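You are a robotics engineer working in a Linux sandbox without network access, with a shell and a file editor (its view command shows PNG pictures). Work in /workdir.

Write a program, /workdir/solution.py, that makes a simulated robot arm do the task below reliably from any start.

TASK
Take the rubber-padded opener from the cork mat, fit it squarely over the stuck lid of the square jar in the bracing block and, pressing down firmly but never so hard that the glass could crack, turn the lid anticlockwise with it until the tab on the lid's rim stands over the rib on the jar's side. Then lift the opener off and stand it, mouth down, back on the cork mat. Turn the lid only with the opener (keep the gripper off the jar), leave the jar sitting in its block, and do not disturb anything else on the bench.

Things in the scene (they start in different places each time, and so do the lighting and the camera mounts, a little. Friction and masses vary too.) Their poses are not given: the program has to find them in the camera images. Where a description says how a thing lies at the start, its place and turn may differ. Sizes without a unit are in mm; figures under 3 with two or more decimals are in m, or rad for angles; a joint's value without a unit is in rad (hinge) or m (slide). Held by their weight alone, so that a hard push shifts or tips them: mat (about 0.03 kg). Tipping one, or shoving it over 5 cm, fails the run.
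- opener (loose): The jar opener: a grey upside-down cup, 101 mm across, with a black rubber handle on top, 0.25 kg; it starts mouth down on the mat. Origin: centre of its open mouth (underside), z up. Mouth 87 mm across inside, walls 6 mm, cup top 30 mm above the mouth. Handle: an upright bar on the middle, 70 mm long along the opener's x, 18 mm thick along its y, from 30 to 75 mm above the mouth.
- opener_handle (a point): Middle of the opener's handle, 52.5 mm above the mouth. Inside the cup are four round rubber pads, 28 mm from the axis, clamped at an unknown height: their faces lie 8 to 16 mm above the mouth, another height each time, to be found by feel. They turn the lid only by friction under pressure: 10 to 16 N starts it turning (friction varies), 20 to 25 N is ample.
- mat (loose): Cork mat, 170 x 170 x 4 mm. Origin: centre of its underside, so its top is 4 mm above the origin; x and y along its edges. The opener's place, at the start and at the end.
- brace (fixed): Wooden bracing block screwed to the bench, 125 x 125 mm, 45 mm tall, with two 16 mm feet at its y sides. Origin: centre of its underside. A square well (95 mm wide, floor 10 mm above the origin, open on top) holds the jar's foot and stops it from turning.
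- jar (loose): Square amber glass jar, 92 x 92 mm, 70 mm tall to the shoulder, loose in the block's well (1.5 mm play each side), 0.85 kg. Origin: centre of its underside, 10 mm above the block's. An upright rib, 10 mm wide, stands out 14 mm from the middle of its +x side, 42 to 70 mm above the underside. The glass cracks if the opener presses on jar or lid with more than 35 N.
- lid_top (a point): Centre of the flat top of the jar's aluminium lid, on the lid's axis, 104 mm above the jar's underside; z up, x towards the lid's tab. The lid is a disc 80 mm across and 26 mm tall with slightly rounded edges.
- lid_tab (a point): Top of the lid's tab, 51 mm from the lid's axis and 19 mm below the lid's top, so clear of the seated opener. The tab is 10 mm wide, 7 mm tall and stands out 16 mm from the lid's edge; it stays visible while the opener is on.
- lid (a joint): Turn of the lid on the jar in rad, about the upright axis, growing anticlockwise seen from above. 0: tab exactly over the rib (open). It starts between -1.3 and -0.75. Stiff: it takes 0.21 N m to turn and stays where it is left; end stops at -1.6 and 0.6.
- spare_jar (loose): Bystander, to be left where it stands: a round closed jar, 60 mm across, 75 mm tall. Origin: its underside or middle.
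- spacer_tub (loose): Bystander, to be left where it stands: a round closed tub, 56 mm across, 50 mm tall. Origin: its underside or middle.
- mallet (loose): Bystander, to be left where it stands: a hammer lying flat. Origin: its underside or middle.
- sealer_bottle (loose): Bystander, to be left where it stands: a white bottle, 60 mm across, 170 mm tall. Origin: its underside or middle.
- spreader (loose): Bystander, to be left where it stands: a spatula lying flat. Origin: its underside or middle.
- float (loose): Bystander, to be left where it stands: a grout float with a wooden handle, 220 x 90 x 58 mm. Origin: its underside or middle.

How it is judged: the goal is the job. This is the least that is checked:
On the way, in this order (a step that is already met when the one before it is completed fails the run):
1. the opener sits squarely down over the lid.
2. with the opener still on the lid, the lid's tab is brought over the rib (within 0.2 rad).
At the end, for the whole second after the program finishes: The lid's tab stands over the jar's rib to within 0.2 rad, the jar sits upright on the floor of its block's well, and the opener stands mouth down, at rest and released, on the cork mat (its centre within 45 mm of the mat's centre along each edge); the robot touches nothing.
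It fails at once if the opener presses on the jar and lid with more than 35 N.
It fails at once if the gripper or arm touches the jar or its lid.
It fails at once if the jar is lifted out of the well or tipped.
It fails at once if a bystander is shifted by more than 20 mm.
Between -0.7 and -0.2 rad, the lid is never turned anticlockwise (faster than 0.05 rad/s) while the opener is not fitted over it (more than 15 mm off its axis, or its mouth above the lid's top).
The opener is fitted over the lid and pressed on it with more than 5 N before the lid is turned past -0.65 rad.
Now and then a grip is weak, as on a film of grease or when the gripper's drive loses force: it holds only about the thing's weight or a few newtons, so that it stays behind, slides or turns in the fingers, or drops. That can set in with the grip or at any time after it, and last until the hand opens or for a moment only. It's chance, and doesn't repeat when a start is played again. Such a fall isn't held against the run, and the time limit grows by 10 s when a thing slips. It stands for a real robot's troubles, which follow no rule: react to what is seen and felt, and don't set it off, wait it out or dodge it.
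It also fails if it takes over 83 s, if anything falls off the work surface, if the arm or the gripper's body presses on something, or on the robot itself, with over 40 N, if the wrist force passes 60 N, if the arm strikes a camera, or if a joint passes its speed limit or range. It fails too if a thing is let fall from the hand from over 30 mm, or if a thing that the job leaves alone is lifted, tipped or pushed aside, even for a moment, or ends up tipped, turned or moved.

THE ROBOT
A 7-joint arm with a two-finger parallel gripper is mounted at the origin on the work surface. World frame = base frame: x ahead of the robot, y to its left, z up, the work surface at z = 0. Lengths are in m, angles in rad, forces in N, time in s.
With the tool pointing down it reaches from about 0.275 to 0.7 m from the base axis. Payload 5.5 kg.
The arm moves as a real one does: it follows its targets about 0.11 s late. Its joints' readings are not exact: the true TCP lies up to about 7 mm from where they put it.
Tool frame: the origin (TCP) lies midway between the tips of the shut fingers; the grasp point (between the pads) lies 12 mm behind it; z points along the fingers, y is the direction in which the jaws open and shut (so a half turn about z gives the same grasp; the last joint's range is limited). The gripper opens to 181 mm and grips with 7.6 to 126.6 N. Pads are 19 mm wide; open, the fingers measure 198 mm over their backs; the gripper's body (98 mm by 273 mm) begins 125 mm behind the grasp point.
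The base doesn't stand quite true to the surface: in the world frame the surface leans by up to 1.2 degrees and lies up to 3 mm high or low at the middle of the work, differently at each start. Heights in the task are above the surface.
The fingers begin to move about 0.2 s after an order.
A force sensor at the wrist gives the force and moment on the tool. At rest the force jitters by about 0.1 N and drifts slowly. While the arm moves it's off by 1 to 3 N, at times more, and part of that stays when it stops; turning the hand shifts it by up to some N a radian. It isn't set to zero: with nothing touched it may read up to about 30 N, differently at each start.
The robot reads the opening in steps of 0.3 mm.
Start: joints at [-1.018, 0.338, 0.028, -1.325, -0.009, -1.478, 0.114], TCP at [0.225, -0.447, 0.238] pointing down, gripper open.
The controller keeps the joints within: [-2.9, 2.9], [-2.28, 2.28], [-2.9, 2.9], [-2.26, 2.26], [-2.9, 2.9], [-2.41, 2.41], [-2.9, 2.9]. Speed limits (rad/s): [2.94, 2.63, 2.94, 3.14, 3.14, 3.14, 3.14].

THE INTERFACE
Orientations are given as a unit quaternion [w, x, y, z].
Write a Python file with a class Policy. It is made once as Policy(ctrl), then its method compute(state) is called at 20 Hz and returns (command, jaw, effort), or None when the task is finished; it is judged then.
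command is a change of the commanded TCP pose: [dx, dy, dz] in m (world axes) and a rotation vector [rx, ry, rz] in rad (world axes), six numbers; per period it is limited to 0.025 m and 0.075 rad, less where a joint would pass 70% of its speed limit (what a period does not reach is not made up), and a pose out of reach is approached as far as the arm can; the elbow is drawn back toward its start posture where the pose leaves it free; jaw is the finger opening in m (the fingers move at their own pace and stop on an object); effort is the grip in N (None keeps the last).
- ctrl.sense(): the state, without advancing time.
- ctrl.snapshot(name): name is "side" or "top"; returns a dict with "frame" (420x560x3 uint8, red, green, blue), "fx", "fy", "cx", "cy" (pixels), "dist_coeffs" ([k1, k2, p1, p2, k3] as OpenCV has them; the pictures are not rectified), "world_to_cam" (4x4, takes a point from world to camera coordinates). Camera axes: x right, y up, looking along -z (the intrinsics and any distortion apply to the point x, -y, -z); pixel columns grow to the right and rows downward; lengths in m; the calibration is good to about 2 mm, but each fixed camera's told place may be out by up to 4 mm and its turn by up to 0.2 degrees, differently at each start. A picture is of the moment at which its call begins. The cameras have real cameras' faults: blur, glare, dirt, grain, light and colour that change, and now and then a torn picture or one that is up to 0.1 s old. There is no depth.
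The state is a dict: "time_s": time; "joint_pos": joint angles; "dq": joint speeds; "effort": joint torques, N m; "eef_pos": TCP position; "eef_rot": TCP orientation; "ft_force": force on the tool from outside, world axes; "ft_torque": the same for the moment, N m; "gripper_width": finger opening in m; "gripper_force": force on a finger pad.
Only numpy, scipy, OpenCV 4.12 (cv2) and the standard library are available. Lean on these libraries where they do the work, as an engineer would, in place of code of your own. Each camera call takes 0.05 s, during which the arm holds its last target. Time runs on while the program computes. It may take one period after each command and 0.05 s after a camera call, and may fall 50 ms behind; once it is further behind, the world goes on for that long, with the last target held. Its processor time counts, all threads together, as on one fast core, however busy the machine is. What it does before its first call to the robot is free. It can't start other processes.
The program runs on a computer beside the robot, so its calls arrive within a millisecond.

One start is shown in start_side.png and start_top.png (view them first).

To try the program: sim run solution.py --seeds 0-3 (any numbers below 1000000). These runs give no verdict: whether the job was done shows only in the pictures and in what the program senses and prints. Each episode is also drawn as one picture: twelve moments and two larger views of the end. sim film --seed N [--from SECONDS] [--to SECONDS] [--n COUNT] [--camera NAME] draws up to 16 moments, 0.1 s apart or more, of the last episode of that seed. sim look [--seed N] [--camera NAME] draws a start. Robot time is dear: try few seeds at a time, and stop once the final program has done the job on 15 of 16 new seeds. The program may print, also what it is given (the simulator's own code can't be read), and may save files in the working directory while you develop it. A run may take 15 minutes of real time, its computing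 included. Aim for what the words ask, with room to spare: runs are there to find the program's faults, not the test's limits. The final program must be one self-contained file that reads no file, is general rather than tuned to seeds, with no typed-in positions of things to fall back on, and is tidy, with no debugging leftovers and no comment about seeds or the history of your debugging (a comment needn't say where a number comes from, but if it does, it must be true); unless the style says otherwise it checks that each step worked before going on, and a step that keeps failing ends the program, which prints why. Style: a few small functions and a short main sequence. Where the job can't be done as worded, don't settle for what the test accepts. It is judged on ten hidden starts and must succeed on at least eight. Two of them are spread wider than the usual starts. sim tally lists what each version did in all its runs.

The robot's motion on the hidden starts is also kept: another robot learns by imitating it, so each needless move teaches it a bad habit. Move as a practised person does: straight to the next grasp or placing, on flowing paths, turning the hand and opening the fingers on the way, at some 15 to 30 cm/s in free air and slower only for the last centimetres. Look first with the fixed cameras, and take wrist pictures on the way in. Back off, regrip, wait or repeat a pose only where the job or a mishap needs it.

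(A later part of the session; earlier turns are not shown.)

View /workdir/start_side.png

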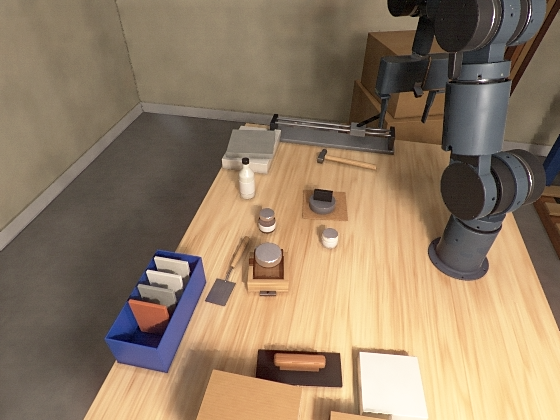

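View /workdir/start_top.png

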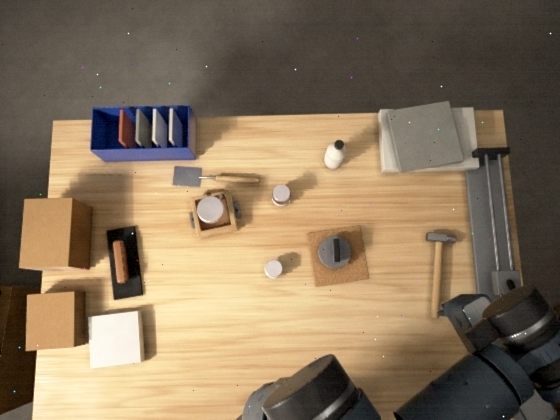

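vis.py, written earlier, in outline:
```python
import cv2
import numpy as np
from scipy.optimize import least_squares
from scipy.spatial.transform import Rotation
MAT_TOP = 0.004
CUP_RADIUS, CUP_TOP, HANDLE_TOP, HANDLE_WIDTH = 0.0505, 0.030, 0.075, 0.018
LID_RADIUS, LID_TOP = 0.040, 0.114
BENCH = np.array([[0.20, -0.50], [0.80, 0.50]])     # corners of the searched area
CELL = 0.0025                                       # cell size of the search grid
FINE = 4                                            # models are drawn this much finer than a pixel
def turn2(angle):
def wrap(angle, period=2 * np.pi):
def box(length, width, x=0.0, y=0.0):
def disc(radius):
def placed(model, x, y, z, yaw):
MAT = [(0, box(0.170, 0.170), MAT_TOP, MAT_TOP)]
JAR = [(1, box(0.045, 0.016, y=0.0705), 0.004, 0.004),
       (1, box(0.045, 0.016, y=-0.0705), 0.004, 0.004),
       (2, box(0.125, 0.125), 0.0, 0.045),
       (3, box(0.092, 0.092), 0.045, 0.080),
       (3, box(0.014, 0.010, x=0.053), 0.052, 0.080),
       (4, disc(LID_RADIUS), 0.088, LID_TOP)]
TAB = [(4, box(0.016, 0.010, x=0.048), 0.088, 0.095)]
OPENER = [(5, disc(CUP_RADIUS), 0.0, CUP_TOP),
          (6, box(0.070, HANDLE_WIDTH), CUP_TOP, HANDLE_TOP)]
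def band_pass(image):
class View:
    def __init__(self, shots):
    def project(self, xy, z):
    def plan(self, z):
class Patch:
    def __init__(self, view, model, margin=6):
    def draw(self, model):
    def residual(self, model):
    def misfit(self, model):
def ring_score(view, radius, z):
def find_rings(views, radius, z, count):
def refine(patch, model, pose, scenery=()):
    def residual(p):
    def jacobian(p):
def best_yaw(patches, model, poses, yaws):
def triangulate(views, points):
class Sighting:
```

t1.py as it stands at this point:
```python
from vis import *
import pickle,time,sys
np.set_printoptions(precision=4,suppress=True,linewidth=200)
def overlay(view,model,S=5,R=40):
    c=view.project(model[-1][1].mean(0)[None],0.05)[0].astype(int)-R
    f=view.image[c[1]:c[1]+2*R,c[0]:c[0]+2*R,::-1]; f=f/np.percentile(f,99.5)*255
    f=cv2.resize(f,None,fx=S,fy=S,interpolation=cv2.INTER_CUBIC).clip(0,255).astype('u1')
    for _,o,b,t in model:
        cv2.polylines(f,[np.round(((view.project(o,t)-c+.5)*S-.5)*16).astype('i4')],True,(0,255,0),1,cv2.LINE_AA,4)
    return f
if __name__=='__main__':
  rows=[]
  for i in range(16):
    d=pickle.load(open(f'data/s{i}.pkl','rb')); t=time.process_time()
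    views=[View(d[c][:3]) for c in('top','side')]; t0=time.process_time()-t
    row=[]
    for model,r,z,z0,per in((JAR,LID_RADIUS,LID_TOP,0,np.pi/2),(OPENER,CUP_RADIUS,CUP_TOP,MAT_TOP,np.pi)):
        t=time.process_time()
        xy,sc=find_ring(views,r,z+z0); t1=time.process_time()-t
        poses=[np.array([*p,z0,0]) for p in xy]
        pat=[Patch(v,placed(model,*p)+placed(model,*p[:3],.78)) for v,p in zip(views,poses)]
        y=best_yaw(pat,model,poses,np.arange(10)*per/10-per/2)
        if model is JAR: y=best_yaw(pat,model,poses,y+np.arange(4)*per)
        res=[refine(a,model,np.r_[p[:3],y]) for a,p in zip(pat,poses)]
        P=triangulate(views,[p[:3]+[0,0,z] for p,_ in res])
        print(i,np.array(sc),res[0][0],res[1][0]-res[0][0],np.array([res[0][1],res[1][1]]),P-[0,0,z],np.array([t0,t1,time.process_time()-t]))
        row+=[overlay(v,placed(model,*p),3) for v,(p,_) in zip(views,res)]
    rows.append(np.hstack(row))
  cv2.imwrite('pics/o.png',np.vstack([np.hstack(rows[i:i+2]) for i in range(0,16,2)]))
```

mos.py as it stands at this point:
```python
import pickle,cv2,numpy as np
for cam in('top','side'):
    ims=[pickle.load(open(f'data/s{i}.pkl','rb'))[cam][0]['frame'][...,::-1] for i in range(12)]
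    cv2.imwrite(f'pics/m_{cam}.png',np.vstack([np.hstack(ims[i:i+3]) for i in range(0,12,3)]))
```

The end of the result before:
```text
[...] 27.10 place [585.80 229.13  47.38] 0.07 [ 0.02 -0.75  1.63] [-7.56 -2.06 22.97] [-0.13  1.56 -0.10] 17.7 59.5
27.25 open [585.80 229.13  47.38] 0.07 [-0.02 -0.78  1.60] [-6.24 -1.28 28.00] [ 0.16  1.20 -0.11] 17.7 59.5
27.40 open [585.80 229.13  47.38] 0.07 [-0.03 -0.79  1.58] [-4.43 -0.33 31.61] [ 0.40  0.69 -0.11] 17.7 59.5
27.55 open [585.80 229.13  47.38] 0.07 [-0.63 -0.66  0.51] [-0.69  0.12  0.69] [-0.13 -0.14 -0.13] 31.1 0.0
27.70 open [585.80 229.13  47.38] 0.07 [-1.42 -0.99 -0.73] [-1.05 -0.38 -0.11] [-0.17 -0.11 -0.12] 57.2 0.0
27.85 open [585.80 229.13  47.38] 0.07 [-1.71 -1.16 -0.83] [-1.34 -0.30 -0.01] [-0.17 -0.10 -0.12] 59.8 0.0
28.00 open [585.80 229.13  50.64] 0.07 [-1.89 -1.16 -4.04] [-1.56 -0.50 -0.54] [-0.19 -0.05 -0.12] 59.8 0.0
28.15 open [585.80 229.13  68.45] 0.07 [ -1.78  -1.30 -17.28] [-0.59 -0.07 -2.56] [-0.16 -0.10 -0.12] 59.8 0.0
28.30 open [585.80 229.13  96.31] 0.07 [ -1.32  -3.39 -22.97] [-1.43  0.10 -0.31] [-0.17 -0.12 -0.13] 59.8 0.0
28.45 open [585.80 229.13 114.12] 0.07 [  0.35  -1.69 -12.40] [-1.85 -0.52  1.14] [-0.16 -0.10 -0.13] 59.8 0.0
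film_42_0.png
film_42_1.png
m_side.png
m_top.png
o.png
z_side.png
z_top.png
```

```bash
cd /workdir; cat > showj.py <<'E'
import pickle,sys,numpy as np
np.set_printoptions(precision=1,suppress=True,linewidth=220,floatmode='fixed')
log,_=pickle.load(open(sys.argv[1],'rb'))
f0=log[0][2]['ft_force']
k=[i for i,l in enumerate(log) if l[0]=='hold'][0]; r=log[k][2]
e=[i for i,l in enumerate(log) if l[0]=='turn'][0]
for tag,p,st in log[k-6:e+22]:
    print('%.2f'%st['time_s'],tag,'%.2f %.2f'%(p[2]*1e3,st['eef_pos'][2]*1e3),st['ft_force']-f0,(st['joint_pos']-r['joint_pos'])*1e3,st['effort']-r['effort'])
print(r['joint_pos'],r['effort'])
E
python3 showj.py data/e_819154.pkl;python3 showj.py data/e_127340.pkl
cat > pz.py <<'E'
from t1 import *
rows=[]
for fn,c in(('819154',(.5257,-.267)),('127340',(.6128,.2408))):
    _,pics=pickle.load(open(f'data/e_{fn}.pkl','rb'))
    for cam in('top','side'):
        rows.append(np.hstack([overlay(View(pics[k][0][cam]),[(0,np.array([c]),0,0)],4,40) for k in('hover0','hover1','seat','turned','up','back')]))
cv2.imwrite('pics/o.png',np.vstack(rows))
E
sed -i 's/\[None\],0.05)/[None],0.1)/' t1.py; python3 pz.py
```

View /workdir/pics/o.png

```text
15.75 down 144.09 145.30 [ 0.2 -0.0 -2.4] [ 0.1 -1.2  0.0  4.6  0.3 -6.0 -0.1] [-0.0 -1.8  0.6  1.5 -0.4 -0.2  0.0]
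15.80 down 143.69 144.90 [-0.2  0.3 -2.4] [ 0.0 -1.0  0.0  3.8  0.3 -5.0 -0.1] [-0.0 -1.8  0.6  1.5 -0.4 -0.2  0.0]
15.85 down 143.29 144.50 [-0.2  0.2 -2.3] [ 0.0 -0.8  0.0  3.0  0.2 -4.0 -0.1] [-0.0 -1.8  0.5  1.5 -0.4 -0.2 -0.0]
15.90 down 142.89 144.10 [-0.1  0.2 -2.4] [ 0.0 -0.6  0.0  2.2  0.2 -3.0 -0.1] [-0.0 -1.8  0.4  1.5 -0.4 -0.2 -0.0]
15.95 down 142.49 143.70 [-0.2  0.4 -2.3] [ 0.0 -0.4  0.0  1.4  0.2 -1.9 -0.0] [-0.0 -1.8  0.3  1.5 -0.4 -0.2 -0.0]
16.00 down 142.09 143.31 [-0.2  0.2 -1.1] [ 0.0 -0.1  0.0  0.6  0.2 -0.9 -0.0] [-0.0 -1.8  0.2  1.4 -0.4 -0.2  0.0]
16.05 hold 141.69 143.02 [-0.8  0.5  5.7] [0.0 0.0 0.0 0.0 0.0 0.0 0.0] [0.0 0.0 0.0 0.0 0.0 0.0 0.0]
16.10 hold 141.69 142.88 [-1.1  1.3 10.6] [ 0.0  0.0 -0.0 -0.4 -0.1  0.7  0.0] [-0.2  2.3  0.0 -1.4  0.1  0.4  0.0]
16.15 hold 141.69 142.81 [-1.7  1.5 12.9] [ 0.0 -0.0 -0.0 -0.7 -0.2  1.0  0.0] [-0.5  2.2  0.4 -2.0  0.2  0.6  0.0]
16.20 hold 141.69 142.79 [-1.8  1.7 13.7] [ 0.0 -0.0 -0.0 -0.7 -0.3  1.2  0.1] [-0.9  1.8  0.9 -2.4  0.2  0.8  0.0]
16.25 hold 141.69 142.78 [-1.8  1.9 14.0] [ 0.0 -0.0 -0.0 -0.8 -0.3  1.3  0.1] [-1.2  1.5  1.4 -2.6  0.1  0.8  0.0]
16.30 hold 141.69 142.77 [-1.7  1.9 14.2] [ 0.0 -0.0 -0.0 -0.8 -0.3  1.3  0.2] [-1.5  1.2  1.9 -2.7  0.1  0.8 -0.0]
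16.35 hold 141.69 142.76 [-1.8  2.2 14.6] [ 0.0 -0.0 -0.0 -0.8 -0.4  1.3  0.2] [-1.8  1.0  2.5 -2.8  0.0  0.8  0.0]
16.40 hold 141.69 142.76 [-1.9  2.2 14.7] [ 0.0 -0.0 -0.0 -0.8 -0.4  1.3  0.2] [-2.1  0.7  3.0 -2.8 -0.0  0.8  0.0]
16.45 hold 141.69 142.75 [-1.7  2.4 14.8] [ 0.0 -0.0 -0.0 -0.9 -0.4  1.4  0.3] [-2.4  0.5  3.4 -2.9 -0.1  0.8  0.0]
16.50 hold 141.69 142.75 [-1.6  2.6 15.0] [ 0.0 -0.0  0.0 -0.9 -0.4  1.4  0.3] [-2.6  0.3  3.9 -3.0 -0.1  0.8  0.0]
16.55 press 141.69 142.75 [-1.6  2.8 15.3] [ 0.0 -0.0  0.0 -0.9 -0.5  1.4  0.4] [-2.9  0.1  4.4 -3.1 -0.2  0.8  0.0]
16.60 hold 141.64 142.74 [-1.5  2.5 15.6] [ 0.0 -0.0  0.0 -0.9 -0.5  1.4  0.4] [-3.1 -0.0  4.3 -3.2 -0.2  0.8  0.0]
16.65 hold 141.64 142.73 [-2.3  1.9 16.3] [ 0.0 -0.0  0.3 -1.0 -0.7  1.4  0.5] [-3.4 -0.1  1.8 -3.3  0.3  0.9  0.0]
16.70 hold 141.64 142.70 [-2.4  1.9 17.2] [-0.2 -0.0  0.7 -1.0 -1.0  1.4  0.5] [-0.8 -0.3  1.0 -3.3  0.5  0.9 -0.0]
16.75 hold 141.64 142.69 [-2.5  2.4 17.7] [-0.4 -0.0  0.9 -1.0 -1.0  1.4  0.5] [-0.2 -0.5  1.2 -3.5  0.3  0.9  0.0]
16.80 hold 141.64 142.68 [-2.1  2.6 18.1] [-0.6 -0.0  1.0 -1.0 -1.0  1.4  0.6] [-0.4 -0.7  1.4 -3.7  0.2  0.9  0.0]
16.85 hold 141.64 142.68 [-2.3  2.7 18.1] [-0.7 -0.0  1.1 -1.0 -1.0  1.4  0.6] [-0.6 -0.9  1.5 -3.8  0.2  0.9  0.0]
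16.90 hold 141.64 142.67 [-2.2  2.7 18.3] [-0.7 -0.0  1.2 -1.0 -1.0  1.4  0.6] [-0.7 -1.1  1.5 -3.9  0.1  1.0  0.0]
16.95 hold 141.64 142.67 [-2.4  2.4 18.4] [-0.8 -0.0  1.3 -1.0 -1.0  1.4  0.7] [-0.7 -1.3  1.6 -4.1 -0.0  1.0  0.0]
17.00 hold 141.64 142.66 [-2.6  2.4 18.7] [-0.9 -0.0  1.3 -1.0 -1.0  1.4  0.7] [-0.6 -1.5  1.7 -4.2 -0.1  1.0  0.0]
17.05 hold 141.64 142.66 [-2.6  2.3 18.7] [-0.9 -0.0  1.4 -1.0 -1.0  1.4  0.7] [-0.6 -1.6  1.7 -4.3 -0.2  1.0  0.0]
17.10 turn 141.64 142.66 [-2.6  2.5 18.9] [-1.0 -0.0  1.5 -1.0 -1.0  1.4  0.8] [-0.5 -1.8  1.8 -4.4 -0.2  1.0  0.0]
17.45 turn 141.64 142.65 [-2.9  2.6 19.1] [-1.1 -0.0  1.6 -1.0 -1.0  1.4  0.8] [-4.0 -5.1  6.3 -6.0 -0.8  1.0 -0.9]
17.50 turn 141.63 142.59 [-1.9  4.4 22.9] [-1.7 -0.1  2.6 -1.2 -1.9  1.4 -2.5] [ -6.2 -13.4   9.3  -7.1  -0.7   1.2  -2.4]
17.55 turn 141.67 142.36 [-0.9  5.2 35.8] [ -3.1  -0.1   5.1  -1.8  -3.5   1.4 -16.1] [ -5.3 -22.1   7.4  -9.3  -0.3   1.3  -2.2]
17.60 turn 141.83 142.14 [-2.7  5.9 47.3] [ -5.0  -0.2   8.8  -2.2  -5.7   1.4 -32.1] [ -4.1 -31.0   4.7 -12.7   0.4   1.4  -2.1]
17.65 turn 142.03 141.94 [-4.6  7.4 58.7] [ -7.2  -0.3  12.8  -2.6  -8.0   1.3 -49.5] [ -3.3 -38.5   3.6 -15.3   0.9   1.1  -2.1]
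17.70 turn 142.23 141.88 [-6.9  8.3 59.9] [ -9.5  -0.7  16.7  -3.1 -10.1   1.2 -67.4] [ -3.0 -37.1   3.6 -15.7   0.7   0.7  -2.1]
17.75 turn 142.43 141.91 [-7.0  8.6 56.8] [-11.7  -1.5  20.4  -4.1 -11.9   1.2 -85.6] [ -2.8 -35.0   3.7 -14.0   0.4   0.3  -2.1]
17.80 turn 142.63 141.96 [-6.4  8.6 53.9] [ -13.9   -2.5   24.1   -5.3  -13.6    1.2 -103.9] [ -2.9 -34.4   3.7 -12.4   0.1  -0.2  -2.1]
17.85 turn 142.83 142.01 [-6.2  8.8 50.3] [ -16.1   -3.4   27.8   -6.4  -15.4    1.2 -122.3] [ -2.9 -35.3   3.4 -11.4  -0.0  -0.7  -2.1]
17.90 turn 143.03 142.05 [-6.4  8.8 48.3] [ -18.2   -4.3   31.4   -7.5  -17.2    1.2 -140.7] [ -2.9 -36.8   3.2 -10.7  -0.2  -1.3  -2.1]
17.95 turn 143.23 142.08 [-6.8  9.1 47.2] [ -20.2   -5.1   34.9   -8.5  -18.9    1.2 -159.2] [ -2.9 -38.4   3.1 -10.0  -0.3  -1.8  -2.1]
18.00 turn 143.43 142.11 [-7.3  9.1 45.2] [ -22.3   -5.9   38.3   -9.4  -20.5    1.2 -177.7] [ -3.0 -39.7   3.0  -9.3  -0.5  -2.4  -2.1]
18.05 turn 143.63 142.14 [-7.3  8.6 43.5] [ -24.3   -6.6   41.7  -10.4  -22.2    1.2 -196.2] [ -3.0 -40.9   2.9  -8.6  -0.6  -3.0  -2.1]
18.10 turn 143.83 142.20 [-6.4  7.8 39.8] [ -26.2   -7.3   45.0  -11.2  -24.0    1.2 -214.8] [ -2.7 -42.3   2.9  -8.3  -0.6  -3.5  -2.1]
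18.15 turn 144.03 142.22 [-7.1  8.1 38.4] [ -28.2   -8.0   48.2  -12.1  -25.5    1.2 -233.4] [ -2.7 -43.7   2.8  -7.4  -0.8  -4.1  -2.1]
18.20 turn 144.22 142.25 [-7.6  7.9 36.5] [ -30.0   -8.7   51.4  -13.0  -27.0    1.2 -252.0] [ -2.7 -44.8   2.8  -6.7  -0.9  -4.7  -2.1]
18.25 turn 144.39 142.28 [-8.2  8.2 35.1] [ -31.9   -9.4   54.5  -13.8  -28.5    1.2 -270.7] [ -2.7 -45.7   2.7  -5.9  -1.1  -5.2  -2.1]
18.30 turn 144.55 142.31 [-7.3  8.5 33.8] [ -33.7  -10.1   57.6  -14.7  -29.9    1.2 -289.3] [ -2.8 -46.6   2.6  -5.2  -1.2  -5.7  -2.1]
18.35 turn 144.69 142.35 [-6.3  8.1 31.6] [ -35.5  -10.8   60.6  -15.5  -31.3    0.8 -308.0] [ -2.9 -47.6   2.4  -5.1  -1.4  -5.4  -2.1]
18.40 turn 144.81 142.40 [-6.2  8.1 29.4] [ -37.2  -11.4   63.6  -16.2  -32.7    0.6 -326.7] [ -2.9 -48.7   2.1  -4.8  -1.5  -5.6  -2.1]
18.45 turn 144.91 142.42 [-6.4  8.0 28.4] [ -38.9  -12.0   66.5  -17.0  -34.1    0.4 -345.4] [ -2.9 -49.7   2.0  -4.5  -1.6  -5.7  -2.1]
[-0.4  0.6  0.1 -1.2 -0.1 -1.3  0.6] [-14.7 -40.8  11.8   3.8  -7.7   4.7   0.9]
14.29 down 149.55 150.76 [ 0.1  1.5 -2.4] [-1.2 -1.1  3.3  4.5 -1.8 -6.2  0.7] [ 0.1 -2.3 -0.1  1.7 -0.2 -0.2 -0.0]
14.34 down 149.15 150.36 [-0.2  1.3 -2.4] [-1.0 -0.9  2.7  3.7 -1.4 -5.1  0.6] [ 0.1 -2.3 -0.1  1.7 -0.2 -0.2  0.0]
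14.39 down 148.75 149.96 [-0.0  1.1 -2.7] [-0.8 -0.7  2.2  2.9 -1.1 -4.1  0.5] [ 0.1 -2.3 -0.2  1.7 -0.2 -0.2  0.0]
14.44 down 148.35 149.56 [-0.3  1.2 -3.0] [-0.6 -0.5  1.6  2.2 -0.8 -3.0  0.4] [ 0.1 -2.3 -0.2  1.7 -0.2 -0.2  0.0]
14.49 down 147.95 149.16 [-0.1  1.3 -2.6] [-0.4 -0.3  1.1  1.4 -0.5 -2.0  0.2] [ 0.1 -2.3 -0.2  1.7 -0.2 -0.2 -0.0]
14.54 down 147.55 148.78 [-0.0  1.4 -0.6] [-0.2 -0.1  0.5  0.6 -0.2 -1.0  0.1] [ 0.1 -2.1 -0.2  1.5 -0.2 -0.2 -0.0]
14.59 hold 147.15 148.52 [-0.6  1.4  5.1] [0.0 0.0 0.0 0.0 0.0 0.0 0.0] [0.0 0.0 0.0 0.0 0.0 0.0 0.0]
14.64 hold 147.15 148.39 [-1.6  1.6  9.7] [ 0.2 -0.0 -0.5 -0.4  0.3  0.8 -0.1] [-0.3  2.4  0.4 -1.1  0.0  0.3  0.0]
14.69 hold 147.15 148.33 [-1.9  1.4 11.4] [ 0.4 -0.0 -1.0 -0.7  0.5  1.2 -0.2] [-0.6  2.9  0.7 -1.5 -0.0  0.5  0.0]
14.74 hold 147.15 148.33 [-2.2  1.3 11.6] [ 0.6 -0.0 -1.4 -0.7  0.7  1.4 -0.3] [-0.6  3.4  0.6 -1.7 -0.0  0.6  0.0]
14.79 hold 147.15 148.33 [-1.9  1.3 11.3] [ 0.8 -0.0 -1.7 -0.7  0.9  1.5 -0.4] [-0.6  3.9  0.4 -1.4  0.0  0.6  0.0]
14.84 hold 147.15 148.34 [-1.9  1.3 11.2] [ 0.9 -0.0 -2.0 -0.7  1.1  1.5 -0.5] [-0.5  4.4  0.3 -1.0  0.0  0.6  0.0]
14.89 hold 147.15 148.34 [-1.7  1.4 10.6] [ 1.0 -0.0 -2.2 -0.7  1.2  1.6 -0.6] [-0.4  4.9  0.3 -0.7  0.0  0.5  0.0]
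14.94 hold 147.15 148.35 [-1.8  1.5 10.6] [ 1.1 -0.0 -2.5 -0.7  1.4  1.6 -0.7] [-0.4  5.4  0.3 -0.3  0.0  0.5  0.0]
14.99 hold 147.15 148.35 [-1.6  1.6 10.4] [ 1.3 -0.0 -2.7 -0.7  1.5  1.6 -0.8] [-0.4  5.9  0.3  0.1  0.0  0.4  0.0]
15.04 hold 147.15 148.35 [-1.4  1.5 10.3] [ 1.4 -0.0 -3.0 -0.7  1.7  1.7 -0.9] [-0.4  6.4  0.3  0.5  0.0  0.4  0.0]
15.09 press 147.15 148.36 [-1.4  1.4 10.2] [ 1.5 -0.0 -3.2 -0.7  1.8  1.7 -1.0] [-0.4  6.8  0.3  0.8  0.0  0.3 -0.0]
15.14 press 147.10 148.36 [-1.2  1.5  9.9] [ 1.6 -0.0 -3.4 -0.7  2.0  1.8 -1.1] [-0.4  7.4  0.2  1.1  0.1  0.3  0.0]
15.19 press 147.05 148.37 [-1.3  1.4  9.6] [ 1.7 -0.0 -3.7 -0.7  2.1  1.8 -1.1] [-0.3  7.9  0.2  1.1  0.1  0.3 -0.0]
15.24 press 147.00 148.37 [-1.2  1.6  9.5] [ 1.8 -0.0 -3.9 -0.7  2.3  1.9 -1.2] [-0.3  8.6  0.2  1.0  0.0  0.3 -0.0]
15.29 press 146.95 148.37 [-1.3  1.3  9.4] [ 1.9 -0.0 -4.2 -0.7  2.4  2.0 -1.3] [-0.3  9.1  0.2  0.9  0.0  0.3  0.0]
15.34 press 146.90 148.38 [-1.3  1.4  9.0] [ 2.0 -0.0 -4.4 -0.7  2.6  2.1 -1.4] [-0.3  9.7  0.2  0.8  0.0  0.4  0.0]
15.39 press 146.85 148.38 [-1.6  1.3  9.0] [ 2.2 -0.0 -4.7 -0.7  2.8  2.2 -1.5] [-0.3 10.3  0.2  0.6  0.0  0.4  0.0]
15.44 press 146.80 148.38 [-1.6  1.2  9.3] [ 2.3 -0.0 -4.9 -0.7  2.9  2.2 -1.5] [-0.3 10.0  0.2  0.5 -0.0  0.5  0.0]
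15.49 press 146.75 148.30 [-1.8  1.5 13.2] [ 2.4  0.2 -5.1 -0.7  3.0  2.3 -1.6] [-0.4  7.0  0.3  0.3  0.1  0.5 -0.0]
15.54 hold 146.70 148.21 [-2.0  1.7 16.7] [ 2.5  0.3 -5.4 -0.7  3.1  2.5 -1.7] [-0.6  7.3  0.3  0.2  0.2  0.5 -0.0]
15.59 hold 146.70 148.19 [-2.1  1.7 17.2] [ 2.6  0.4 -5.6 -0.7  3.2  2.5 -1.8] [-0.8  8.7  0.4  0.2  0.2  0.5  0.0]
15.64 hold 146.70 148.19 [-2.2  1.7 17.0] [ 2.7  0.4 -5.8 -0.7  3.3  2.6 -1.8] [-0.8  9.2  0.4  0.4  0.2  0.5 -0.0]
15.69 hold 146.70 148.19 [-1.9  1.7 16.7] [ 2.9  0.4 -6.0 -0.7  3.5  2.6 -1.9] [-0.7  9.6  0.4  0.6  0.2  0.5 -0.0]
15.74 hold 146.70 148.20 [-2.0  1.8 16.6] [ 2.9  0.4 -6.2 -0.7  3.6  2.7 -2.0] [-0.7  9.9  0.4  0.9  0.2  0.5 -0.0]
15.79 hold 146.70 148.20 [-1.8  1.7 16.5] [ 3.0  0.4 -6.4 -0.7  3.7  2.7 -2.0] [-0.7 10.3  0.4  1.2  0.2  0.4 -0.0]
15.84 hold 146.70 148.21 [-1.8  1.6 16.2] [ 3.1  0.4 -6.6 -0.7  3.8  2.7 -2.1] [-0.7 10.6  0.4  1.4  0.2  0.4 -0.0]
15.89 hold 146.70 148.21 [-1.8  1.8 15.9] [ 3.2  0.4 -6.8 -0.7  3.9  2.8 -2.2] [-0.7 11.0  0.3  1.7  0.2  0.3 -0.0]
15.94 hold 146.70 148.21 [-1.6  1.7 16.0] [ 3.3  0.4 -6.9 -0.7  4.0  2.8 -2.2] [-0.6 11.3  0.3  2.0  0.2  0.3 -0.0]
15.99 hold 146.70 148.22 [-1.5  1.7 15.7] [ 3.4  0.4 -7.1 -0.7  4.1  2.8 -2.3] [-0.6 11.7  0.3  2.2  0.2  0.3 -0.0]
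16.04 turn 146.70 148.22 [-1.6  1.9 15.5] [ 3.4  0.4 -7.3 -0.7  4.2  2.9 -2.3] [-0.6 12.0  0.3  2.5  0.2  0.2 -0.0]
16.39 turn 146.66 148.23 [-1.4  2.0 15.2] [ 3.6  0.4 -7.6 -0.7  4.4  2.9 -3.1] [-3.7  9.9  4.2  1.4 -0.4  0.2 -0.3]
16.44 turn 146.62 148.22 [-1.3  2.1 15.3] [ 3.6  0.4 -7.6 -0.7  4.4  2.9 -9.8] [-11.1   4.2  15.2  -2.5  -2.3   0.4  -0.4]
16.49 turn 146.57 148.23 [-1.6  2.1 15.3] [  3.6   0.4  -7.6  -0.7   4.4   2.9 -21.4] [-18.5  -1.8  27.9  -7.1  -4.9   0.6  -0.4]
16.54 turn 146.53 148.13 [-1.2  1.9 21.5] [  3.6   0.3  -7.6  -1.0   4.4   3.1 -35.8] [-25.5  -7.6  40.4  -7.2  -7.7   0.1  -0.4]
16.59 turn 146.56 147.90 [ 0.3 -1.1 33.4] [  3.5   0.3  -6.9  -1.7   4.2   3.6 -51.2] [-29.5 -13.3  44.4  -9.2 -10.1  -0.1  -0.3]
16.64 turn 146.70 147.76 [-0.4 -1.5 41.0] [  2.9   0.2  -4.9  -2.2   2.5   3.6 -67.2] [-28.4 -19.0  43.6 -11.9  -8.9   0.1  -0.3]
16.69 turn 146.90 147.63 [-2.2 -2.8 49.2] [  1.8   0.2  -2.2  -2.5   0.4   3.6 -83.4] [-27.3 -24.9  41.7 -13.7  -8.4  -0.1  -0.3]
16.74 turn 147.10 147.50 [-4.7 -3.1 56.9] [  0.6   0.1   0.8  -2.8  -1.6   3.5 -99.7] [-26.6 -30.8  41.1 -15.2  -8.0  -0.6  -0.3]
16.79 turn 147.30 147.41 [-7.1 -4.3 61.1] [  -0.8    0.0    3.6   -3.1   -3.5    3.4 -116.1] [-26.2 -32.8  41.4 -16.2  -8.0  -1.1  -0.3]
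16.84 turn 147.50 147.43 [-8.0 -5.0 57.9] [  -2.1   -0.4    6.3   -3.7   -5.1    3.4 -132.5] [-25.9 -31.2  41.9 -15.0  -8.2  -1.7  -0.3]
16.89 turn 147.70 147.47 [-8.2 -5.3 56.0] [  -3.5   -1.0    9.0   -4.5   -6.7    3.4 -149.0] [-25.7 -30.8  42.1 -13.3  -8.3  -2.3  -0.3]
16.94 turn 147.90 147.50 [-8.7 -5.7 54.4] [  -4.8   -1.5   11.7   -5.3   -8.2    3.4 -165.5] [-25.6 -31.4  42.1 -12.1  -8.4  -3.0  -0.3]
16.99 turn 148.10 147.53 [-9.6 -6.2 52.4] [  -6.1   -2.1   14.3   -6.1   -9.8    3.3 -181.9] [-25.5 -32.7  42.1 -11.3  -8.4  -3.6  -0.3]
17.04 turn 148.30 147.55 [-10.1  -6.8  50.9] [  -7.4   -2.6   16.9   -6.8  -11.3    3.3 -198.5] [-25.3 -34.1  42.2 -10.5  -8.5  -4.2  -0.4]
17.09 turn 148.50 147.60 [-7.3 -5.5 47.0] [  -8.6   -3.0   19.4   -7.4  -12.9    3.4 -215.0] [-25.4 -35.6  41.9 -10.7  -8.5  -4.9  -0.3]
17.14 turn 148.70 147.63 [-7.6 -5.8 45.5] [  -9.9   -3.4   22.0   -7.9  -14.3    3.2 -231.5] [-25.1 -37.5  41.8 -10.0  -8.5  -4.9  -0.3]
17.19 turn 148.90 147.67 [-6.7 -5.3 43.1] [ -11.1   -3.8   24.4   -8.5  -15.8    2.7 -248.1] [-25.0 -38.7  41.8  -9.7  -8.4  -5.0  -0.3]
17.24 turn 149.10 147.70 [-6.3 -6.0 41.0] [ -12.3   -4.2   26.9   -9.0  -17.3    2.4 -264.7] [-24.9 -40.0  41.8  -9.2  -8.5  -5.1  -0.4]
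17.29 turn 149.30 147.74 [-5.8 -6.3 39.3] [ -13.4   -4.6   29.2   -9.6  -18.7    2.0 -281.3] [-24.7 -41.3  41.8  -8.6  -8.5  -5.3  -0.3]
17.34 turn 149.50 147.79 [-3.6 -4.8 35.4] [ -14.6   -5.0   31.6  -10.0  -20.0    1.9 -297.9] [-24.9 -42.6  41.5  -8.6  -8.7  -6.0  -0.3]
17.39 turn 149.66 147.83 [-2.8 -4.7 33.1] [ -15.7   -5.4   33.9  -10.4  -21.3    2.0 -314.5] [-25.0 -44.3  41.0  -8.4  -8.7  -6.6  -0.3]
[ 0.4  0.7  0.2 -0.9 -0.1 -1.5 -0.2] [ 13.1 -50.8 -21.9   4.1   4.4   4.8  -0.9]
```

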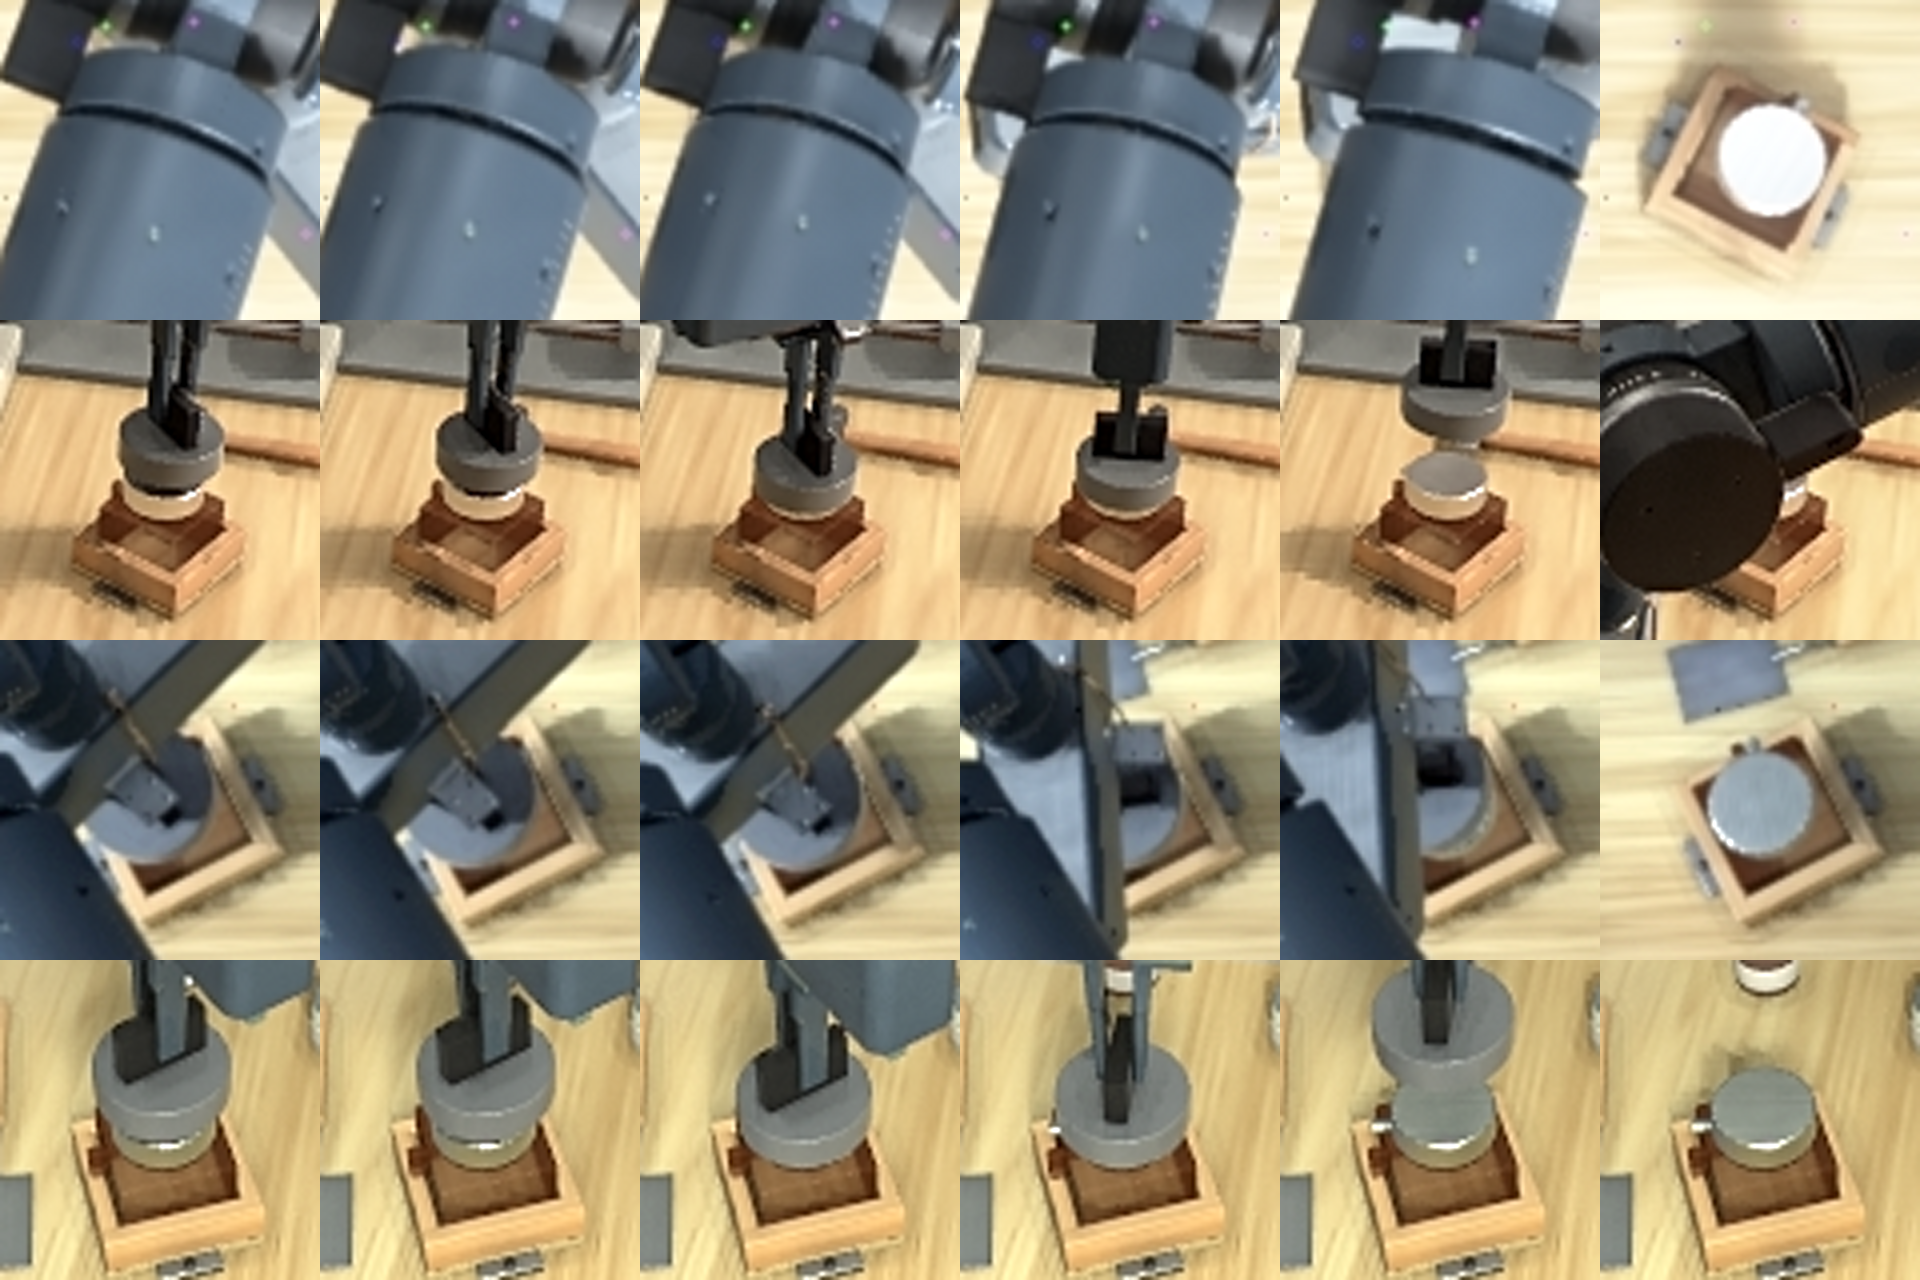

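```bash
cd /workdir; cat >> vis.py <<'E'


def tab_evidence(view, pose, yaw, angles):
    """For each lid angle, how strongly the picture shows a lid-coloured tab there."""
    jar = placed(JAR, *pose)
    patch = Patch(view, jar)
    cover, _ = patch.draw(jar)
    left = -patch.residual(jar).reshape(-1, 3)
    shades = np.sqrt(patch.image + 2)
    tabs = []
    for angle in angles:
        faces, owners = patch.draw(jar + placed(TAB, *pose[:3], yaw + angle))
        tabs.append(faces[..., owners == len(jar)].sum(2))
    ring = np.max(tabs, axis=0)
    contrast = np.average(shades, (0, 1), cover[..., -1]) - np.average(shades, (0, 1), ring + 1e-9)
    spread = np.cov(left.T)
    metal = left @ np.linalg.solve(spread + REG * np.trace(spread) * np.eye(3), contrast)
    metal /= metal.std()
    return np.array([tab.ravel() @ metal / np.sqrt(np.sum(tab ** 2) + 1) for tab in tabs])
E
cat > t3.py <<'E'
from t1 import *
import vis
rows=[]
items=[(pickle.load(open(f'data/s{i}.pkl','rb')),None) for i in range(40)]
for fn in('819154','127340'):
    _,p=pickle.load(open(f'data/e_{fn}.pkl','rb')); items.append((p['start'][0],p['back'][0]))
for i,(d,e) in enumerate(items):
    views=[View(d[c][:3]) for c in('top','side')]
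    j=Sighting(views,JAR,next(find_rings(views,LID_RADIUS,LID_TOP,1)),0,np.pi/2,2*np.pi)
    p=j.poses[0]; v=View(e['top']) if e else views[0]
    an=np.arange(-1.6,.6,.03); out=[]
    for vis.REG in (.1,.003,.02):
        g=tab_evidence(v,p,j.yaw,an); a=an[g.argmax()]; out.append('%.2f %4.1f %4.1f'%(a,g.max(),g[abs(an-a)>.25].max()))
    print(i,' | '.join(out))
    f=overlay(v,[(0,p[None,:2],0,0)],5,24)
    c=v.project(p[None,:2],.1)[0].astype(int)-24
    q=v.project(p[:2]+np.outer([.06,.07],[np.cos(j.yaw+a),np.sin(j.yaw+a)]),.095)
    cv2.polylines(f,[((q-c+.5)*5).astype('i4')],False,(0,255,0),2)
    cv2.polylines(f,[np.c_[np.arange(len(g))*3,225-g/g.max()*40].astype('i4')],False,(255,0,0))
    rows.append(f)
cv2.imwrite('pics/o.png',np.vstack([np.hstack(rows[i:i+7]) for i in range(0,42,7)]))
E
OMP_NUM_THREADS=1 python3 t3.py
```

View /workdir/pics/o.png

```text
0 -0.97 18.7  2.4 | -0.97 25.0  0.8 | -0.97 22.9  1.6
1 -1.06 14.0  2.2 | -1.03 17.3  1.4 | -1.03 16.8  1.7
2 -0.91 22.2  0.1 | -0.91 24.6  1.2 | -0.91 24.5  0.6
3 -0.91 18.6  4.8 | -0.91 23.5 -0.2 | -0.91 22.7  1.9
4 -0.76 21.5 -0.2 | -0.79 26.3  0.7 | -0.79 24.5  0.0
5 -1.00 17.4  4.3 | -1.00 26.1  3.2 | -1.00 24.1  3.1
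6 -1.18  4.2  1.9 | -1.18 12.8  3.3 | -1.18  9.1  2.7
7 -0.88 28.1  3.4 | -0.85 34.1  1.3 | -0.88 32.8  2.5
8 -0.94 10.0  0.5 | -0.94 13.8  1.3 | -0.94 12.2  0.9
9 -0.88 17.9  5.4 | -0.88 19.5  4.2 | -0.88 19.6  4.9
10 -0.88 16.7  3.1 | -0.88 21.2  2.1 | -0.88 19.6  2.6
11 -0.97  7.6  3.1 | -0.97  8.8  3.8 | -0.97  8.9  3.6
12 -0.76 20.8  5.5 | -0.76 24.9  2.9 | -0.76 24.3  4.4
13 -1.24 19.4  2.4 | -1.24 24.5  1.6 | -1.24 23.3  2.0
14 -0.91 15.9  4.4 | -0.91 22.8  2.2 | -0.91 21.1  3.3
15 -1.15  8.3  2.1 | -1.12 16.7  1.5 | -1.12 12.3  1.6
16 -1.18  9.7  3.5 | -1.18 16.6  2.5 | -1.18 13.9  3.0
17 -0.97  7.3 -0.0 | -0.97 13.4  2.3 | -0.94 11.2  1.6
18 -0.88 11.4  5.3 | -0.91 18.4  2.7 | -0.88 16.7  3.1
19 -1.06 27.1  2.3 | -1.06 30.5  1.4 | -1.06 30.0  1.2
20 -1.30 26.1  2.2 | -1.30 26.3  2.0 | -1.30 27.9  0.9
21 -1.21 18.7  1.0 | -1.18 22.3  3.1 | -1.18 21.7  1.8
22 -1.21 24.9  2.1 | -1.21 28.5  3.9 | -1.21 27.9  3.2
23 -0.94 27.3  1.1 | -0.94 28.9  1.2 | -0.94 29.3  0.7
24 -1.09 23.7  1.2 | -1.09 27.3  1.7 | -1.09 25.7  1.6
25 -0.88 19.9  3.4 | -0.88 21.6  2.7 | -0.88 21.7  2.6
26 -0.82 19.4  4.9 | -0.82 26.0  2.7 | -0.82 23.2  4.0
27 -1.12 24.0 -0.0 | -1.12 30.8  0.4 | -1.12 29.3  0.3
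28 -0.97 25.5  3.0 | -0.97 26.1  4.1 | -0.97 27.3  3.5
29 -1.03 12.4  3.3 | -1.03 16.6  1.1 | -1.03 14.8  2.1
30 -0.88 15.0  4.2 | -0.88 20.5  3.0 | -0.88 18.5  3.7
31 -1.12 19.2 -0.2 | -1.09 22.8 -0.1 | -1.12 22.4 -0.2
32 -1.21 20.8  0.3 | -1.21 25.2  0.7 | -1.21 23.6  0.2
33 -1.27 21.6  0.5 | -1.27 27.3  1.4 | -1.27 25.5  1.1
34 -1.21 10.8  3.8 | -1.21 16.3  3.3 | -1.21 13.4  3.6
35 -0.94 19.3  2.6 | -0.94 23.5  2.7 | -0.94 22.7  2.8
36 -1.00 10.9  1.2 | -1.00 16.7  1.7 | -1.00 14.4  1.4
37 -0.91 25.0  3.6 | -0.91 25.6  0.9 | -0.91 26.1  2.0
38 -1.09  4.6  3.1 | -1.06 12.6  4.7 | -1.06  9.8  4.4
39 -0.76 23.6  4.1 | -0.76 27.5  0.6 | -0.76 27.0  2.4
40 -0.13  5.7  1.5 | -0.16 14.8  1.6 | -0.13 10.3  1.4
41 0.59  3.8  3.5 | -0.25  7.3  2.6 | -0.25  5.2  3.1
```

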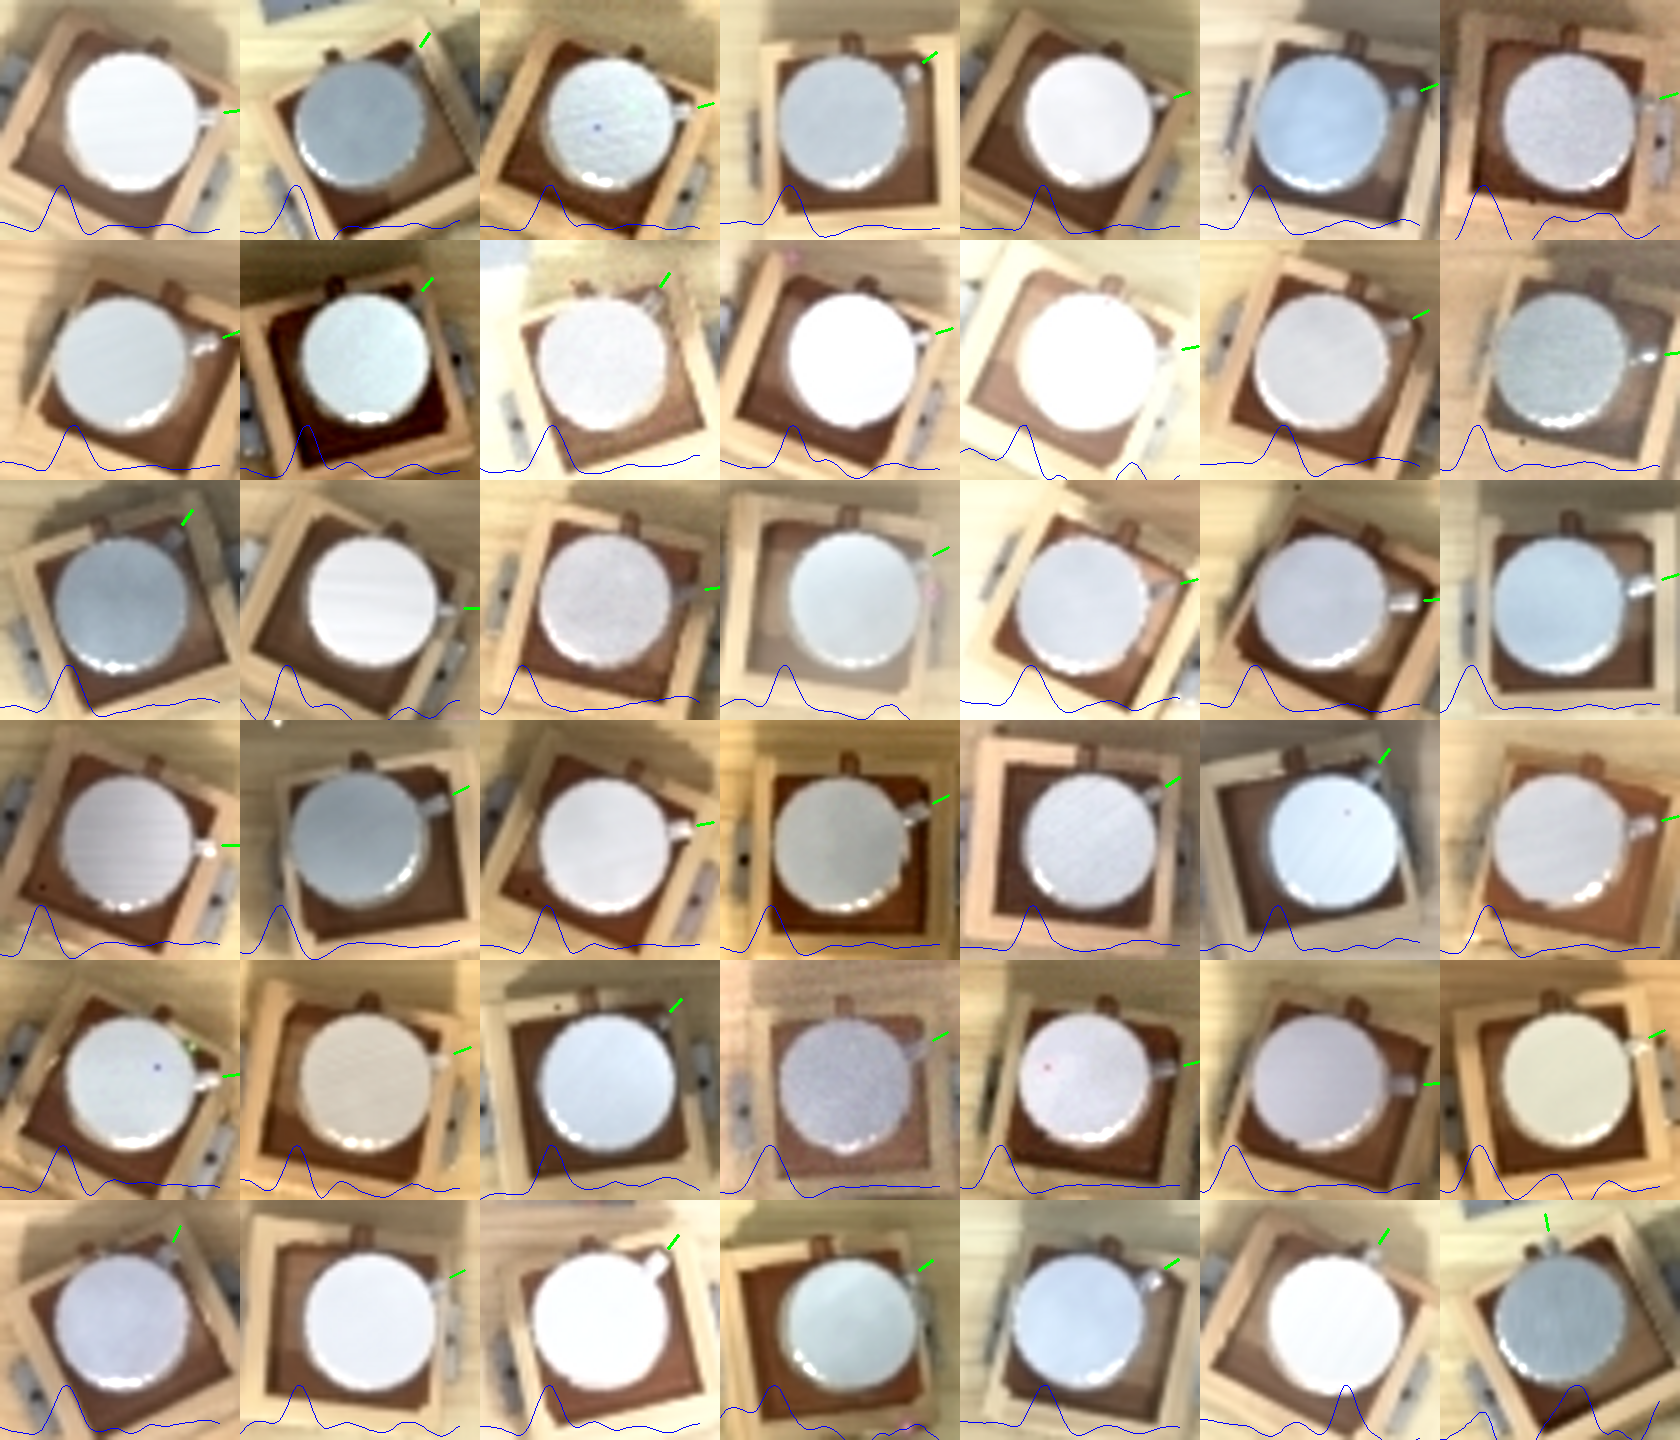

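```bash
cd /workdir; cat > t4.py <<'E'
from t1 import *
for fn in('819154','127340'):
    log,p=pickle.load(open(f'data/e_{fn}.pkl','rb'))
    W=lambda l:np.array([np.r_[s['ft_force'],s['ft_torque']] for _,_,s in l])
    w0=W([l for l in log if l[0]=='down'][-20:-3]).mean(0)
    T=[l for l in log if l[0]=='turn']; w=W(T)-w0; n=len(w); t=np.linspace(-1,1,n); Z=np.zeros(n)
    A=np.r_[np.c_[w[:,1],w[:,2],w[:,2]*t,Z,Z],np.c_[-w[:,0],Z,Z,-w[:,2],-w[:,2]*t]]
    print(np.linalg.lstsq(A,np.r_[w[:,3],w[:,4]])[0])
    for _,c,s in T[::7]: print(c[3],Rotation.from_quat(np.roll(s['eef_rot'],-1)).as_euler('ZYX'),s['joint_pos'])
    print(w[::7].round(2))
E
python3 t4.py
```

```text
[0.3073 0.0021 0.0041 0.01   0.0123]
-0.919262344684494 [-0.9195 -0.0007 -3.1415] [-0.434   0.5835  0.093  -1.2118 -0.0528 -1.3478  0.5749]
-0.7806623446844937 [-0.8256 -0.0002  3.141 ] [-0.4447  0.582   0.112  -1.2149 -0.0637 -1.348   0.4886]
-0.6420623446844934 [-0.6871 -0.0001 -3.1411] [-0.4592  0.5762  0.1366 -1.222  -0.0757 -1.348   0.3593]
-0.5034623446844931 [-0.5484  0.0004 -3.1402] [-0.4719  0.5715  0.158  -1.2278 -0.0859 -1.3488  0.2287]
-0.36486234468449324 [-0.4096  0.0003 -3.1397] [-0.4829  0.5675  0.1765 -1.2331 -0.095  -1.3492  0.0969]
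-0.22626234468449336 [-0.2708  0.0001 -3.1391] [-0.4924  0.5641  0.1924 -1.2382 -0.1025 -1.3491 -0.0357]
-0.08766234468449344 [-0.132  -0.0001 -3.1388] [-0.5006  0.561   0.2062 -1.2427 -0.1091 -1.3491 -0.1692]
0.050937655315506536 [ 0.0066 -0.0005 -3.1384] [-0.5079  0.5585  0.2182 -1.2468 -0.1146 -1.3491 -0.3033]
[[-2.36  2.48 21.18  0.72  0.77  0.01]
 [-6.82  8.63 59.09  2.66  1.99 -0.24]
 [-6.22  7.82 42.04  2.48  1.73 -0.26]
 [-6.13  8.01 30.62  2.5   1.58 -0.27]
 [-2.76  6.46 23.22  1.89  0.56 -0.29]
 [-1.44  6.54 22.48  2.17  0.09 -0.32]
 [-0.89  6.66 21.63  2.14 -0.1  -0.33]
 [-0.66  7.31 21.79  2.49 -0.31 -0.36]]
[0.3152 0.0028 0.0017 0.0014 0.0007]
0.7638855078009574 [ 0.7639 -0.0011  3.1407] [ 0.3616  0.7261  0.2023 -0.9337 -0.1348 -1.4914 -0.2396]
0.8856855078009572 [ 0.8478 -0.0005  3.1403] [ 0.36    0.7259  0.2074 -0.9356 -0.1386 -1.4907 -0.3207]
1.007485507800957 [ 0.9694 -0.0008  3.1404] [ 0.3507  0.7232  0.2264 -0.9399 -0.1503 -1.491  -0.4357]
1.1292855078009576 [ 1.0913 -0.001   3.1409] [ 0.3425  0.7204  0.2435 -0.9435 -0.1603 -1.4923 -0.5518]
1.2510855078009582 [ 1.2131 -0.0004  3.1415] [ 0.3352  0.7179  0.2581 -0.9472 -0.169  -1.4939 -0.6686]
1.3728855078009587 [ 1.3349 -0.0002 -3.1413] [ 0.3289  0.7155  0.2705 -0.9511 -0.1764 -1.4945 -0.786 ]
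1.4946855078009593 [ 1.4566 -0.0003 -3.1412] [ 0.3234  0.7134  0.2812 -0.9547 -0.1827 -1.4947 -0.904 ]
1.61648550780096 [ 1.5785 -0.0004 -3.1413] [ 0.3187  0.7115  0.2906 -0.9579 -0.1882 -1.4947 -1.0225]
[[ -1.69   0.69  18.09   0.27   0.51  -0.  ]
 [ -2.35  -3.98  51.82  -1.1    0.75  -0.23]
 [-10.17  -7.98  53.5   -2.32   3.1   -0.25]
 [ -2.88  -5.89  35.7   -1.61   0.9   -0.21]
 [ -1.82  -5.52  28.38  -1.86   0.5   -0.2 ]
 [ -0.56  -6.71  25.02  -1.9    0.26  -0.19]
 [  0.66  -5.57  22.85  -1.71  -0.32  -0.16]
 [  2.27  -4.88  21.48  -1.48  -0.87  -0.15]]
```

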